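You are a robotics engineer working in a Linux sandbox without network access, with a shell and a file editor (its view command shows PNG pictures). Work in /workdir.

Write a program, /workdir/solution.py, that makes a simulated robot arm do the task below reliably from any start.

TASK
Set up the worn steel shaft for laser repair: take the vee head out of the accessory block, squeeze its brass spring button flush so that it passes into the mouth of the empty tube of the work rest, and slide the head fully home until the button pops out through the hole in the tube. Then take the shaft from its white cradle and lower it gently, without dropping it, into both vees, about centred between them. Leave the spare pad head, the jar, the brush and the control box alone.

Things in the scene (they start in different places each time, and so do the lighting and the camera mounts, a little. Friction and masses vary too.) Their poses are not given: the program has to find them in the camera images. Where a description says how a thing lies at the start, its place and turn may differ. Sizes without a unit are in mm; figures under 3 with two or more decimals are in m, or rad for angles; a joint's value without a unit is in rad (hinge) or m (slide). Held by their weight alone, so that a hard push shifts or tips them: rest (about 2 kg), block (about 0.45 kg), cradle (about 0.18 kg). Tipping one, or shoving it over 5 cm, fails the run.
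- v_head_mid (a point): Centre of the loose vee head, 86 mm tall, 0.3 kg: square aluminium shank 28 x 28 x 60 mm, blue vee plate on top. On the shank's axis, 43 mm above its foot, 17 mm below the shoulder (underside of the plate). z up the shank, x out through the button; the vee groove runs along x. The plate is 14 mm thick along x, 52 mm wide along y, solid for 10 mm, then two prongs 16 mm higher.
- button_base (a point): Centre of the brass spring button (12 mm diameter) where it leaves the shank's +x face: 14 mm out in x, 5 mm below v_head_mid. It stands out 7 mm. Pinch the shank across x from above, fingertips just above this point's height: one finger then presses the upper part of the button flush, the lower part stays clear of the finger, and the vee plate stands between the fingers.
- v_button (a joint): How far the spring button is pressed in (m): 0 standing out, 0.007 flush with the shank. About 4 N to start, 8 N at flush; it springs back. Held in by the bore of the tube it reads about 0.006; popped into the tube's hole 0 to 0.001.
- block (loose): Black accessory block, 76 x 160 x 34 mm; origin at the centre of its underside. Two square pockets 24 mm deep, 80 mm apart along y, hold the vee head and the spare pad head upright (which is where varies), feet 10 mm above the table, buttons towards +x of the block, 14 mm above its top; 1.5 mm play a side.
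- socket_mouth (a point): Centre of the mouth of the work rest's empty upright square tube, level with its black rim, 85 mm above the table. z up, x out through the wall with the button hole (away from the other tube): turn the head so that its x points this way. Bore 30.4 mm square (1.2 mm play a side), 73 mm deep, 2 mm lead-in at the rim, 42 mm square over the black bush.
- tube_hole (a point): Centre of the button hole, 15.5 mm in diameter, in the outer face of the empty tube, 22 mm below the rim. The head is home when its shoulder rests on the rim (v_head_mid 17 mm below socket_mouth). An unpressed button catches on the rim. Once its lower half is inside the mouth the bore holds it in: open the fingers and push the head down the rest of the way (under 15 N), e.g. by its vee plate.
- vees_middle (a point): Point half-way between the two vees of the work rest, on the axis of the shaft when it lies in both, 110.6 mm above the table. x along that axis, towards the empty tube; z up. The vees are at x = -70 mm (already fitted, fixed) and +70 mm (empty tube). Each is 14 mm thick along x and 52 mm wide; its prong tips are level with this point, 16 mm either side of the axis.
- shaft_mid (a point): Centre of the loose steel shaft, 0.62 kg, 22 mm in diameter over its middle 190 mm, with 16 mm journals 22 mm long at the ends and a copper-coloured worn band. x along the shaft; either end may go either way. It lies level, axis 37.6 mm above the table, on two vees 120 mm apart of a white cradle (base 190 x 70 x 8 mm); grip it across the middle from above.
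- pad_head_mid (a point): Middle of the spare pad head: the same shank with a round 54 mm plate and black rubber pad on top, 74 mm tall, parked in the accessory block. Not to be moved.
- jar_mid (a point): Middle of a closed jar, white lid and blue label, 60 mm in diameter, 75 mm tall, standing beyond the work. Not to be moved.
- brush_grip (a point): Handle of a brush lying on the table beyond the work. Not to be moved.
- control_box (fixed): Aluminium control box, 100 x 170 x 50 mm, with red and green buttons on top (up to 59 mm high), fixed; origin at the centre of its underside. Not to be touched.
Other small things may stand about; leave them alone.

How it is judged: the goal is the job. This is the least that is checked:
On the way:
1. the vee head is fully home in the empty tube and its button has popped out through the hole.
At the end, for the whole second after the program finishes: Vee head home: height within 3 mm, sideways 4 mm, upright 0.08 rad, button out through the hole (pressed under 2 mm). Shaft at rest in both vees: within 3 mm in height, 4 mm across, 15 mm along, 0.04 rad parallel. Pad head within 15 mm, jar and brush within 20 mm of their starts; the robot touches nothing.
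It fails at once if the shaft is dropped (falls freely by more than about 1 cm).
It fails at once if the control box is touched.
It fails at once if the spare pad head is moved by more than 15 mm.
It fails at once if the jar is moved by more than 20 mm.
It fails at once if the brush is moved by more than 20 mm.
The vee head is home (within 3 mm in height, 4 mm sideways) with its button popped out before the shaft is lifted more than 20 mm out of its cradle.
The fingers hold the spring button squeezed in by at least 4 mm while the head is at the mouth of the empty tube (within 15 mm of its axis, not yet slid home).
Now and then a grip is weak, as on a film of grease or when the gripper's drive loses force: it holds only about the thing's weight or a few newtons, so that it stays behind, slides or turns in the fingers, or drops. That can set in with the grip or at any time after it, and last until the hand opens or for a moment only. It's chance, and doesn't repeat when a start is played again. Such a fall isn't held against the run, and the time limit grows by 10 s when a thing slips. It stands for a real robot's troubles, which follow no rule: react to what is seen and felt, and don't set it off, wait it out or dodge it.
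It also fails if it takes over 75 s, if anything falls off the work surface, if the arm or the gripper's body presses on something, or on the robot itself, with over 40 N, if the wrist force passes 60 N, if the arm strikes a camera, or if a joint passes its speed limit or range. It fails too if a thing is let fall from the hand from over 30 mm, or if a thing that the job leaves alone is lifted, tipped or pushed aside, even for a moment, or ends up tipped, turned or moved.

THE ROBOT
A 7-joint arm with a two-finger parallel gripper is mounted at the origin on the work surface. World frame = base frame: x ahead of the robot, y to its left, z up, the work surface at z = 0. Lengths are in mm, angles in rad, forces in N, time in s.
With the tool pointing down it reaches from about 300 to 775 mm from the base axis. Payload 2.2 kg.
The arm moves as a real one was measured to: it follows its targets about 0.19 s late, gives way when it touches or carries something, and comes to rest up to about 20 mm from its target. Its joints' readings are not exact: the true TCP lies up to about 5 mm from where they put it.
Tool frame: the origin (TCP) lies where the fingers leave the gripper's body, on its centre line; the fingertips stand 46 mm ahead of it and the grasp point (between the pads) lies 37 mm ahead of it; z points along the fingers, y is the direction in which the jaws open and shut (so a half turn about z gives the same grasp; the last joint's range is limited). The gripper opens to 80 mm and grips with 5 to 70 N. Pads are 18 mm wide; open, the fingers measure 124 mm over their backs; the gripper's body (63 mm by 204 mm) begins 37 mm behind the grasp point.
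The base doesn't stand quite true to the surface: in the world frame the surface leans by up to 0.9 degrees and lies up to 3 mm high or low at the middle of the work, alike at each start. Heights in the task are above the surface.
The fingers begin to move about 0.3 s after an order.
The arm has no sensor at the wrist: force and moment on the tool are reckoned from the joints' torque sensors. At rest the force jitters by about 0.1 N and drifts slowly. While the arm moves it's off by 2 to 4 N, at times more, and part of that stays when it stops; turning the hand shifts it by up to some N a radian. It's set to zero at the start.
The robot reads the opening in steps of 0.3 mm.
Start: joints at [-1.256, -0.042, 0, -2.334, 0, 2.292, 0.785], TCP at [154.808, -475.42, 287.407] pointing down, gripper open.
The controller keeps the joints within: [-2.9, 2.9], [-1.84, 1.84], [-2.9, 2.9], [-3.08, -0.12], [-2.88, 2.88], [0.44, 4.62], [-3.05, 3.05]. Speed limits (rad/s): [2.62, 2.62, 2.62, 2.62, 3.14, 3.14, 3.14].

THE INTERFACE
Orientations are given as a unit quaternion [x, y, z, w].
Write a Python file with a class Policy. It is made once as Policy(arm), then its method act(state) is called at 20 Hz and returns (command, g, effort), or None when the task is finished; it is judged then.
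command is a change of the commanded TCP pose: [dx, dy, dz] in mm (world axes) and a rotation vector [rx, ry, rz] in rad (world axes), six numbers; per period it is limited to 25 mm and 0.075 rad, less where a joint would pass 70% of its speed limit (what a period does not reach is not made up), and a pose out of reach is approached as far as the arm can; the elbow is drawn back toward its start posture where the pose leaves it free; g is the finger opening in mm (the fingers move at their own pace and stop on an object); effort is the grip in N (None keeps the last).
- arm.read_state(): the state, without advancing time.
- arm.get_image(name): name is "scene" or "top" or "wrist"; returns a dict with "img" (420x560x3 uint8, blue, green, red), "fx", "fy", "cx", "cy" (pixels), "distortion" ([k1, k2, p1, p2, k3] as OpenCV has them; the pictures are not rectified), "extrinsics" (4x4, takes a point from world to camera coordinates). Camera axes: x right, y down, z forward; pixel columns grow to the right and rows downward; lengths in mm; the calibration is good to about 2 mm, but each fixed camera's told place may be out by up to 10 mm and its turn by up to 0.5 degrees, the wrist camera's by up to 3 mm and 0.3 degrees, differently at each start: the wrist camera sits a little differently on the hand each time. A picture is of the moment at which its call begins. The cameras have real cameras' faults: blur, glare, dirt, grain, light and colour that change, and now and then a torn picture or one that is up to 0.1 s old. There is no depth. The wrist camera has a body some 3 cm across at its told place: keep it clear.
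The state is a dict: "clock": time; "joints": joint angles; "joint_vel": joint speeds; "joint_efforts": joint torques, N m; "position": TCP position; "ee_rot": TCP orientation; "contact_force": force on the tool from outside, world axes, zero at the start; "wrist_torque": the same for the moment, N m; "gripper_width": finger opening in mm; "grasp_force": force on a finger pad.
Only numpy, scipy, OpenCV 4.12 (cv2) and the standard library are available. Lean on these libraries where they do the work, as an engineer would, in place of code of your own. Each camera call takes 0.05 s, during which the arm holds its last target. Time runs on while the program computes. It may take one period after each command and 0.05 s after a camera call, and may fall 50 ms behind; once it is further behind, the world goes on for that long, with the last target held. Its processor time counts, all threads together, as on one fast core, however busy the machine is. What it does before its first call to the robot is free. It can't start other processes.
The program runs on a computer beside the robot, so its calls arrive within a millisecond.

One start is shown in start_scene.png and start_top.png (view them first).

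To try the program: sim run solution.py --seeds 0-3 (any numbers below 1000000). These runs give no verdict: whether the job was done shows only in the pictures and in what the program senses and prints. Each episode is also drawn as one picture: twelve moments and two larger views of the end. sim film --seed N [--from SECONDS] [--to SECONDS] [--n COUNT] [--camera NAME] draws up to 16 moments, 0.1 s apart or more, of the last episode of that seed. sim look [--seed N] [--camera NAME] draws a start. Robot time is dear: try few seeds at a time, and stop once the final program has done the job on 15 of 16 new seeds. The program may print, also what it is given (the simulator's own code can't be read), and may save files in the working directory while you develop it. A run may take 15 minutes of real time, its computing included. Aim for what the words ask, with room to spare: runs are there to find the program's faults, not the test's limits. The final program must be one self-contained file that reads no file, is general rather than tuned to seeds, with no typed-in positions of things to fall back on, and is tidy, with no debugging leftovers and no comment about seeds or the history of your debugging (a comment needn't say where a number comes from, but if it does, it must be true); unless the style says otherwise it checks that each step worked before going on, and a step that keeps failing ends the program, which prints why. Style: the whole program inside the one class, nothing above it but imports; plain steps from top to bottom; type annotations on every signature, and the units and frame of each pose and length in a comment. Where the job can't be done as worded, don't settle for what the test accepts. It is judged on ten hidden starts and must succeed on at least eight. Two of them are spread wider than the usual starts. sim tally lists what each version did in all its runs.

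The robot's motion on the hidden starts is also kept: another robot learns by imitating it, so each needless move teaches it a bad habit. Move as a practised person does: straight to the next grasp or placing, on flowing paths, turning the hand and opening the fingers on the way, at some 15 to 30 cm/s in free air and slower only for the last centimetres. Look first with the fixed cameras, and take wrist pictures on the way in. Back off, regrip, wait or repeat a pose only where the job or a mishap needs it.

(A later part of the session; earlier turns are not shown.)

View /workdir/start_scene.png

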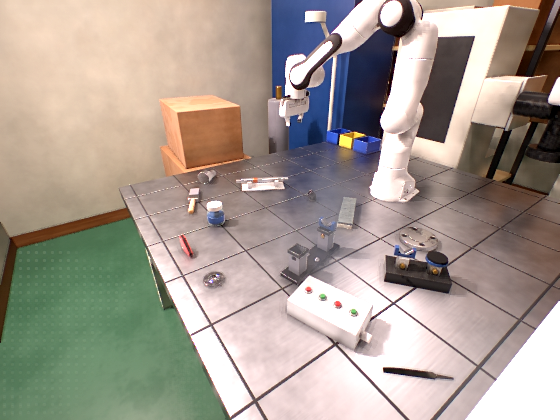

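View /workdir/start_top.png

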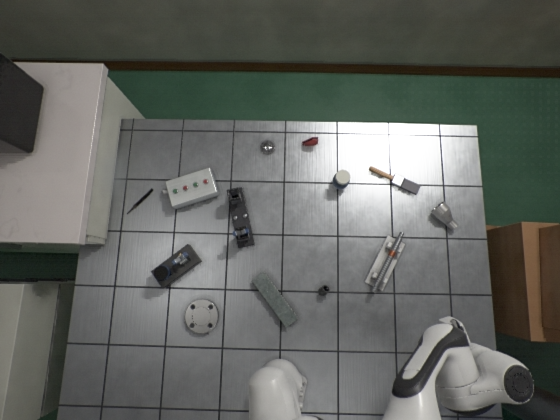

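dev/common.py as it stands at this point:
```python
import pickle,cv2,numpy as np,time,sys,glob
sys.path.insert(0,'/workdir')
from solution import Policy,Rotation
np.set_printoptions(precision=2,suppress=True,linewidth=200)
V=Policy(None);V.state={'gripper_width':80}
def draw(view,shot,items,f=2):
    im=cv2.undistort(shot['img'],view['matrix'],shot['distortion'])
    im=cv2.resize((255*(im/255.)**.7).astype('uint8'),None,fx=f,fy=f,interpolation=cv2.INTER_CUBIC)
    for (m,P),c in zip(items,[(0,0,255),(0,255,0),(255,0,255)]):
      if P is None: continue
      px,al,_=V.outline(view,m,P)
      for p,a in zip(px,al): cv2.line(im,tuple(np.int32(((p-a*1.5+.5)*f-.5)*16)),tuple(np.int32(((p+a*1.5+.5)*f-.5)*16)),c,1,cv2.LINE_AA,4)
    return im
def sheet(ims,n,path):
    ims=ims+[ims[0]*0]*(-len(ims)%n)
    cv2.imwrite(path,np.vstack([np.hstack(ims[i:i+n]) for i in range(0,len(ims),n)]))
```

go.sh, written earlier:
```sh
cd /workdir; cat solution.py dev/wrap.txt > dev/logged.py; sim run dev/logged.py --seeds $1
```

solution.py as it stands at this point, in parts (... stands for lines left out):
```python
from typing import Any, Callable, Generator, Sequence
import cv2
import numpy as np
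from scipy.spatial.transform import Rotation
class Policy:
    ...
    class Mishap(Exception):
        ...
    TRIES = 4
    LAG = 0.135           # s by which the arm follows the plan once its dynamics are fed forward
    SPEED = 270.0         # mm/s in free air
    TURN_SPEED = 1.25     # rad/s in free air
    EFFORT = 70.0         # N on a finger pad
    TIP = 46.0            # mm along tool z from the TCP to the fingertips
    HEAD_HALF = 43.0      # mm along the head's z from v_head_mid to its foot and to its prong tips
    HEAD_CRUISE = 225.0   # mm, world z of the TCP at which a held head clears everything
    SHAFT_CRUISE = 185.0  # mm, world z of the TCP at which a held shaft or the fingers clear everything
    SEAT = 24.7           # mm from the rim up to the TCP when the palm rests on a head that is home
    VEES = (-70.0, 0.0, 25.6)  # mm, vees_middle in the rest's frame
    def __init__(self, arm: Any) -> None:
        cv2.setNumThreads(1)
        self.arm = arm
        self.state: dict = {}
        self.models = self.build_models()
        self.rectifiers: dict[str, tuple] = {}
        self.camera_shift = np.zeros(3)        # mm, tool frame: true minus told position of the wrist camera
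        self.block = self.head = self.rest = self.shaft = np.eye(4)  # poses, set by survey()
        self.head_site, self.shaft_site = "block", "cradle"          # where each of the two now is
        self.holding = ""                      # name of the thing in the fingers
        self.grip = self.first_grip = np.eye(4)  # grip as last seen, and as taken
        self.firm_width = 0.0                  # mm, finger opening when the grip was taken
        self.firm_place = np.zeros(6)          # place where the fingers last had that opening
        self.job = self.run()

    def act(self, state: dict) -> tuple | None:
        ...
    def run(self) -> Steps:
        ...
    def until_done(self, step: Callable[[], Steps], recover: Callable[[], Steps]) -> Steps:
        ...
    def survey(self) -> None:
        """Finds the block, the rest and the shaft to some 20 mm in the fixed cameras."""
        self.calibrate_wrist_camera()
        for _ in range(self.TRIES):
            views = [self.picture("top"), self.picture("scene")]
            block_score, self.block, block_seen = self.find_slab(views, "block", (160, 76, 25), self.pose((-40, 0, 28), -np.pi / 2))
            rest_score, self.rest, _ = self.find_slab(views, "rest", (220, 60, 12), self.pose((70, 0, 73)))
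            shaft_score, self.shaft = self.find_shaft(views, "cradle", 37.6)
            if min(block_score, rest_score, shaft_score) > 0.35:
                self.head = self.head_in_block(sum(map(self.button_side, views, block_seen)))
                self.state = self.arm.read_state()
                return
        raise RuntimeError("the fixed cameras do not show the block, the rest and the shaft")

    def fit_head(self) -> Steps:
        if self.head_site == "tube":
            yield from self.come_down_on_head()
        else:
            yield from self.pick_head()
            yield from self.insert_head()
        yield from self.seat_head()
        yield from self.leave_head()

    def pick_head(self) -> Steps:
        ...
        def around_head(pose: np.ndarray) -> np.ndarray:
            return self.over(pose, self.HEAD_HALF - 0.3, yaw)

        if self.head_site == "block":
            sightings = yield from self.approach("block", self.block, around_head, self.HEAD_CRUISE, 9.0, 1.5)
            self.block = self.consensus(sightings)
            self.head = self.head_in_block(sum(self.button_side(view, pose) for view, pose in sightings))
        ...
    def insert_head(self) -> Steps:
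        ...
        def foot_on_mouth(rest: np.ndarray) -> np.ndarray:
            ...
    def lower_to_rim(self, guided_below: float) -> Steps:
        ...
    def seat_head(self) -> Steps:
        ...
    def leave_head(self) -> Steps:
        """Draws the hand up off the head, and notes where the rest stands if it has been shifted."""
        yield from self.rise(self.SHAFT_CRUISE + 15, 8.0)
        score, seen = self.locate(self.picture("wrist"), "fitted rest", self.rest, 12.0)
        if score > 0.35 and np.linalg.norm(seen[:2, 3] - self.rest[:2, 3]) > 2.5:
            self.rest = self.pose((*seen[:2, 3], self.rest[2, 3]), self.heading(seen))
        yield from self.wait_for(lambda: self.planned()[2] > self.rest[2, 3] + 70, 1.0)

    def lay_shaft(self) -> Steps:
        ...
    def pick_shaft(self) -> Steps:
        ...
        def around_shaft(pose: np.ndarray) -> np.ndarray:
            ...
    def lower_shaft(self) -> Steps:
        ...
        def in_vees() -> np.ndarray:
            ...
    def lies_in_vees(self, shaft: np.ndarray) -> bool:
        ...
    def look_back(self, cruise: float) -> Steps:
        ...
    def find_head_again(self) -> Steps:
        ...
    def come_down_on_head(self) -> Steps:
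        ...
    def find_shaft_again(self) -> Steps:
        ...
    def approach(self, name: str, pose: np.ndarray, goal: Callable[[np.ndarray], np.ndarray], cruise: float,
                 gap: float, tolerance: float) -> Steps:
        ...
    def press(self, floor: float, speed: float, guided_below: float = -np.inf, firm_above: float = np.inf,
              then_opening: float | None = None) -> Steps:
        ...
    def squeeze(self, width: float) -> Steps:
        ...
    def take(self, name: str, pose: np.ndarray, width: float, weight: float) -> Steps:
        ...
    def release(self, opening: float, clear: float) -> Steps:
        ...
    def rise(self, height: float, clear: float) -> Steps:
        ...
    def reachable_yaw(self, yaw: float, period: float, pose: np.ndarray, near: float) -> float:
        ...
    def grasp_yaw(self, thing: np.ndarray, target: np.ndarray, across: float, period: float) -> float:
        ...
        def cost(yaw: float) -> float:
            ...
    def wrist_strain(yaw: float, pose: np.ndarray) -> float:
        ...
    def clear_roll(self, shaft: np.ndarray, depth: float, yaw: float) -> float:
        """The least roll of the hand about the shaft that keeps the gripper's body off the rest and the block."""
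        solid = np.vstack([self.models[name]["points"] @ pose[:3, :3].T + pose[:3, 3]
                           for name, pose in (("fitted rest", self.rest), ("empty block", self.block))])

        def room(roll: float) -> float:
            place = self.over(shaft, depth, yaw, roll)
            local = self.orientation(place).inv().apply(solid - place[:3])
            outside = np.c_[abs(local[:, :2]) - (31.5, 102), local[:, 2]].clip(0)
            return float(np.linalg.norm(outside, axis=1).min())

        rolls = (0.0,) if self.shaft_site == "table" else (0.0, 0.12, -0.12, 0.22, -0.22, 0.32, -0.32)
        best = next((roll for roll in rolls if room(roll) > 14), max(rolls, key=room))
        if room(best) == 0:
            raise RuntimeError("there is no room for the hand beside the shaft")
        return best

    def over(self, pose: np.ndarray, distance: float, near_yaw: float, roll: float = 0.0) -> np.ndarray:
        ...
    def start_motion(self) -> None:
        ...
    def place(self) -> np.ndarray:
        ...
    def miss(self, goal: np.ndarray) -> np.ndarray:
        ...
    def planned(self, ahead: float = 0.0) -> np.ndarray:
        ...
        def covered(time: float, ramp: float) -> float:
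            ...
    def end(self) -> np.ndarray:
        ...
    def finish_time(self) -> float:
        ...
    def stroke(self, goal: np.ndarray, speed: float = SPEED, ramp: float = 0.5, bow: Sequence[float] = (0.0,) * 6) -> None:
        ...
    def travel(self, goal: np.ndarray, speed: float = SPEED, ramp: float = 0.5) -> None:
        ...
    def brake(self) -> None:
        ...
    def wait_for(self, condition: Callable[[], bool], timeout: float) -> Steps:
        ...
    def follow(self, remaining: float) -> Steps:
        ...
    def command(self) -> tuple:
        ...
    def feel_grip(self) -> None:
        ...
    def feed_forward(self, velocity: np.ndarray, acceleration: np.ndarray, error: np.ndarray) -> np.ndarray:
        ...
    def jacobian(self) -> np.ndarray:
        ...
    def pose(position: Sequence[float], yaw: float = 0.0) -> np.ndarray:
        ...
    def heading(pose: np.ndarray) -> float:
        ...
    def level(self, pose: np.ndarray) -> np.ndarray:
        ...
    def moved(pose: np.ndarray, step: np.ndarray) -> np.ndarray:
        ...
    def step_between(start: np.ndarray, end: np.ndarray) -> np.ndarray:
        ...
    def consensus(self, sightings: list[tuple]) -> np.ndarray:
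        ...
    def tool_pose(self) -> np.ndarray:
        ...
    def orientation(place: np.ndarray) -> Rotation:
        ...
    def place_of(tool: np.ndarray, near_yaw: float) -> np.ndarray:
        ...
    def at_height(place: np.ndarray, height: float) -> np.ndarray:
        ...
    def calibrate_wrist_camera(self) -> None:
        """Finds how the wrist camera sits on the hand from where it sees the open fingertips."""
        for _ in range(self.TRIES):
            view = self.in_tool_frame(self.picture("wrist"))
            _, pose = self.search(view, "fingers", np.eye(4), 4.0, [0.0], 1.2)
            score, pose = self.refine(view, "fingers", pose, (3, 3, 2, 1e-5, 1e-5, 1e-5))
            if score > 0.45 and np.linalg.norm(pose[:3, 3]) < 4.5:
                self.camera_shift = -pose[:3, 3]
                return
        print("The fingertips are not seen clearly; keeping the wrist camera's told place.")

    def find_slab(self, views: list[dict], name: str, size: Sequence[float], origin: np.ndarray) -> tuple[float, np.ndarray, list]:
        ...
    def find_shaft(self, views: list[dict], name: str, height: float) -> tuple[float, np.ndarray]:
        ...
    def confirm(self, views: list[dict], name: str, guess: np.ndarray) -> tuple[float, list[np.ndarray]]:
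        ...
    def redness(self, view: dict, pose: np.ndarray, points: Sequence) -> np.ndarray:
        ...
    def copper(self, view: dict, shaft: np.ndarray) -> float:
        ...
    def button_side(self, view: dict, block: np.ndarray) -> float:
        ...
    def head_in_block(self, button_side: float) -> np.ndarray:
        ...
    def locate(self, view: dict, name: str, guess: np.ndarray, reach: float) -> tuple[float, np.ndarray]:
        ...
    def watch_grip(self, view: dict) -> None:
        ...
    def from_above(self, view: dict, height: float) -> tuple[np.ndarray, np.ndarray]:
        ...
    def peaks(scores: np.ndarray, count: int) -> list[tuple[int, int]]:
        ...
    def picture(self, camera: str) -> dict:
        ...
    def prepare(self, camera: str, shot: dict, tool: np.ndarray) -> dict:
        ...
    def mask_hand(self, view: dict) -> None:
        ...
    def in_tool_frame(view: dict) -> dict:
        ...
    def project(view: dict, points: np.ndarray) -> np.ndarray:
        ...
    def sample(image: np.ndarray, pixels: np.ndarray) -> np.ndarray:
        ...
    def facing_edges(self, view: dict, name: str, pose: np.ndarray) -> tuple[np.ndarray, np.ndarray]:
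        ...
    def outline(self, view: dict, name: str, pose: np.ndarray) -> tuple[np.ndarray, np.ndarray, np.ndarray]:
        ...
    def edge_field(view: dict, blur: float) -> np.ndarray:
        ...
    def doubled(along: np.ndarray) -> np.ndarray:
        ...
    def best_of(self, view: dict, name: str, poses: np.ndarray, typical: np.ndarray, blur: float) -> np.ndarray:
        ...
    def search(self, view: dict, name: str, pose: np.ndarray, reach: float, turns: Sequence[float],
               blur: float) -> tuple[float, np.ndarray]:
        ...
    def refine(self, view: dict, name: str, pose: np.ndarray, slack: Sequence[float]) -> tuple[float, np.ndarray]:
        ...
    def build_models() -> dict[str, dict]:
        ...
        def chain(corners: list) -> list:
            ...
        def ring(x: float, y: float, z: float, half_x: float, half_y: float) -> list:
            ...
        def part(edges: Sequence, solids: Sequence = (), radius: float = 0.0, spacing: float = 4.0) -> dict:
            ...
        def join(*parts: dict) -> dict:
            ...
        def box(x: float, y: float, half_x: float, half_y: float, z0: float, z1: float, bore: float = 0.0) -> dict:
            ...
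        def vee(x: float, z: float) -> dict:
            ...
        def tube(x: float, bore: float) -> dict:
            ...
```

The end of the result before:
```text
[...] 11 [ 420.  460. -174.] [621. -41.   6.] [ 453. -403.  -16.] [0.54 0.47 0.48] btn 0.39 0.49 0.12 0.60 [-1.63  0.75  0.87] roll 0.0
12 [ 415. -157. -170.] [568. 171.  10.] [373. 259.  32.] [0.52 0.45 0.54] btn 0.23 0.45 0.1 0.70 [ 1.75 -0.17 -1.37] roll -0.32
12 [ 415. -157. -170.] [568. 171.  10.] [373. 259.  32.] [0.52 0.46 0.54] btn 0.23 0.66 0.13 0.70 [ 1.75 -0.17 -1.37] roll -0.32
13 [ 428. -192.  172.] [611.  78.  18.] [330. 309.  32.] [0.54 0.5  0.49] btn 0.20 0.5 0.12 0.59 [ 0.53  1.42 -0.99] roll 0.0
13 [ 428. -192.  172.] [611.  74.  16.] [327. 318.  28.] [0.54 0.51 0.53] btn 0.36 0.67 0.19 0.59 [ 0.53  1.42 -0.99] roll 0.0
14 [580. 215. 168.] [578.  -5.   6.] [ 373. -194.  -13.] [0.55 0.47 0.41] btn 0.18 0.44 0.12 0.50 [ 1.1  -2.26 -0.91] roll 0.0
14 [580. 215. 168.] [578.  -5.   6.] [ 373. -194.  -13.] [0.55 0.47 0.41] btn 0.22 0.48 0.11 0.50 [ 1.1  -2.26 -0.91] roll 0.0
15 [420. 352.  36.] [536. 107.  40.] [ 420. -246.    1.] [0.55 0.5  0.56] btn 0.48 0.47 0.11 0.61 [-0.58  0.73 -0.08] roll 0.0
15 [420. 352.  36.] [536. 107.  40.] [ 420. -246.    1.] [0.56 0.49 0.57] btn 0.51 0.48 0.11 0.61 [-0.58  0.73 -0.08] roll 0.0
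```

```bash
cd /workdir; export OMP_NUM_THREADS=1 OPENBLAS_NUM_THREADS=1
python3 - <<'E'
s=open('/workdir/solution.py').read()
s=s.replace("if score > 0.45 and np.linalg","if score > 0.38 and np.linalg").replace("shaft_score) > 0.35","shaft_score) > 0.3")
s=s.replace('''            self.block = self.consensus(sightings)
''','''            self.correct_survey(self.block, self.consensus(sightings))
            self.block = self.consensus(sightings)
''')
s=s.replace('''    def fit_head(self)''','''    def correct_survey(self, surveyed: np.ndarray, seen: np.ndarray) -> None:
        """Takes the top camera's error, measured once at the block, off the rest and the shaft."""
        if not self.survey_corrected:
            error = self.pose((*(seen - surveyed)[:2, 3], 0))
            self.rest, self.shaft, self.survey_corrected = error @ self.rest, error @ self.shaft, True

    def fit_head(self)''')
s=s.replace('''        self.head_site, self.shaft_site = "block"''','''        self.survey_corrected = False
        self.head_site, self.shaft_site = "block"''')
open('/workdir/solution.py','w').write(s)
import sys;sys.path.insert(0,'dev')
from common import *
for r,sh in (((524,194,44),(446,305,20)),((568,171,10),(373,259,32))):
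    R=V.pose((*r[:2],87),np.radians(r[2]));S=V.pose((*sh[:2],37),np.radians(sh[2]))
    solid=V.models['fitted rest']['points']@R[:3,:3].T+R[:3,3]
    for roll in (0,-.12,-.22,-.32):
        place=V.over(S,34,V.heading(S),roll);local=V.orientation(place).inv().apply(solid-place[:3])
        print(roll,np.linalg.norm(np.c_[abs(local[:, :2]) - (31.5, 102), local[:, 2]].clip(0),axis=1).min())
E
time bash dev/go.sh 7-10
```

```text
0 2.44512418286115
-0.12 7.939008075146006
-0.22 12.368901208608126
-0.32 18.33613624611813
0 0.0
-0.12 1.1752124825442962
-0.22 6.806058964961216
-0.32 12.743550671269174
seed 7: ran (23.99 s, 0.49 s of it while the program computed)
  peaks (forces smoothed over 0.04 s; joint_speed as a share of its limit): {'wrist_N': 7.52, 'joint_speed': 0.37}
  printed:
    /workdir/data/run_008.pkl
      press t 4.2 z-floor 1.5 z-rim 14.6 touched 0
      press t 8.0 z-floor 38.2 z-rim 86.2 touched 1
    8.0 s: the foot caught on the rim.
      press t 11.1 z-floor 0.6 z-rim 48.6 touched 0
      press t 12.4 z-floor 21.5 z-rim 26.2 touched 1
      press t 16.6 z-floor 0.4 z-rim -18.0 touched 0
      press t 21.3 z-floor 9.6 z-rim 58.8 touched 1
    Done: the head is home and the shaft lies in both vees.
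seed 8: ran (22.7 s, 0.55 s of it while the program computed)
  peaks (forces smoothed over 0.04 s; joint_speed as a share of its limit): {'wrist_N': 8.25, 'joint_speed': 0.53}
  printed:
    /workdir/data/run_010.pkl
      press t 6.3 z-floor -1.0 z-rim 12.6 touched 0
    8.4 s: the head has slid 3 mm and turned 0.00 rad.
      press t 10.9 z-floor 0.8 z-rim 48.8 touched 0
      press t 12.2 z-floor 19.9 z-rim 24.6 touched 1
      press t 16.2 z-floor 0.2 z-rim -13.8 touched 0
      press t 20.0 z-floor 8.9 z-rim 58.4 touched 1
    Done: the head is home and the shaft lies in both vees.
seed 9: ran (22.27 s, 0.52 s of it while the program computed)
  peaks (forces smoothed over 0.04 s; joint_speed as a share of its limit): {'wrist_N': 8.98, 'joint_speed': 0.3}
  printed:
    /workdir/data/run_011.pkl
      press t 6.0 z-floor -0.3 z-rim 12.5 touched 0
      press t 11.1 z-floor 0.5 z-rim 48.5 touched 0
      press t 12.3 z-floor 20.6 z-rim 25.3 touched 1
      press t 15.9 z-floor 0.4 z-rim -12.1 touched 0
      press t 19.6 z-floor 9.1 z-rim 59.1 touched 1
    Done: the head is home and the shaft lies in both vees.
seed 10: ran (20.78 s, 0.43 s of it while the program computed)
  peaks (forces smoothed over 0.04 s; joint_speed as a share of its limit): {'wrist_N': 16.72, 'joint_speed': 0.28}
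  printed:
    /workdir/data/run_009.pkl
      press t 3.6 z-floor 1.2 z-rim 15.3 touched 0
      press t 8.6 z-floor 0.4 z-rim 48.4 touched 0
      press t 10.4 z-floor 21.8 z-rim 26.5 touched 0
      press t 14.1 z-floor 0.3 z-rim -16.9 touched 0
      press t 18.1 z-floor 9.2 z-rim 58.9 touched 1
    Done: the head is home and the shaft lies in both vees.
seed 7 drawn, picture: /workdir/pics/film_29_7.png
seed 8 drawn, picture: /workdir/pics/film_29_8.png
seed 9 drawn, picture: /workdir/pics/film_29_9.png
seed 10 drawn, picture: /workdir/pics/film_29_10.png
4 run

real	1m24.330s
user	0m0.048s
sys	0m0.022s
```

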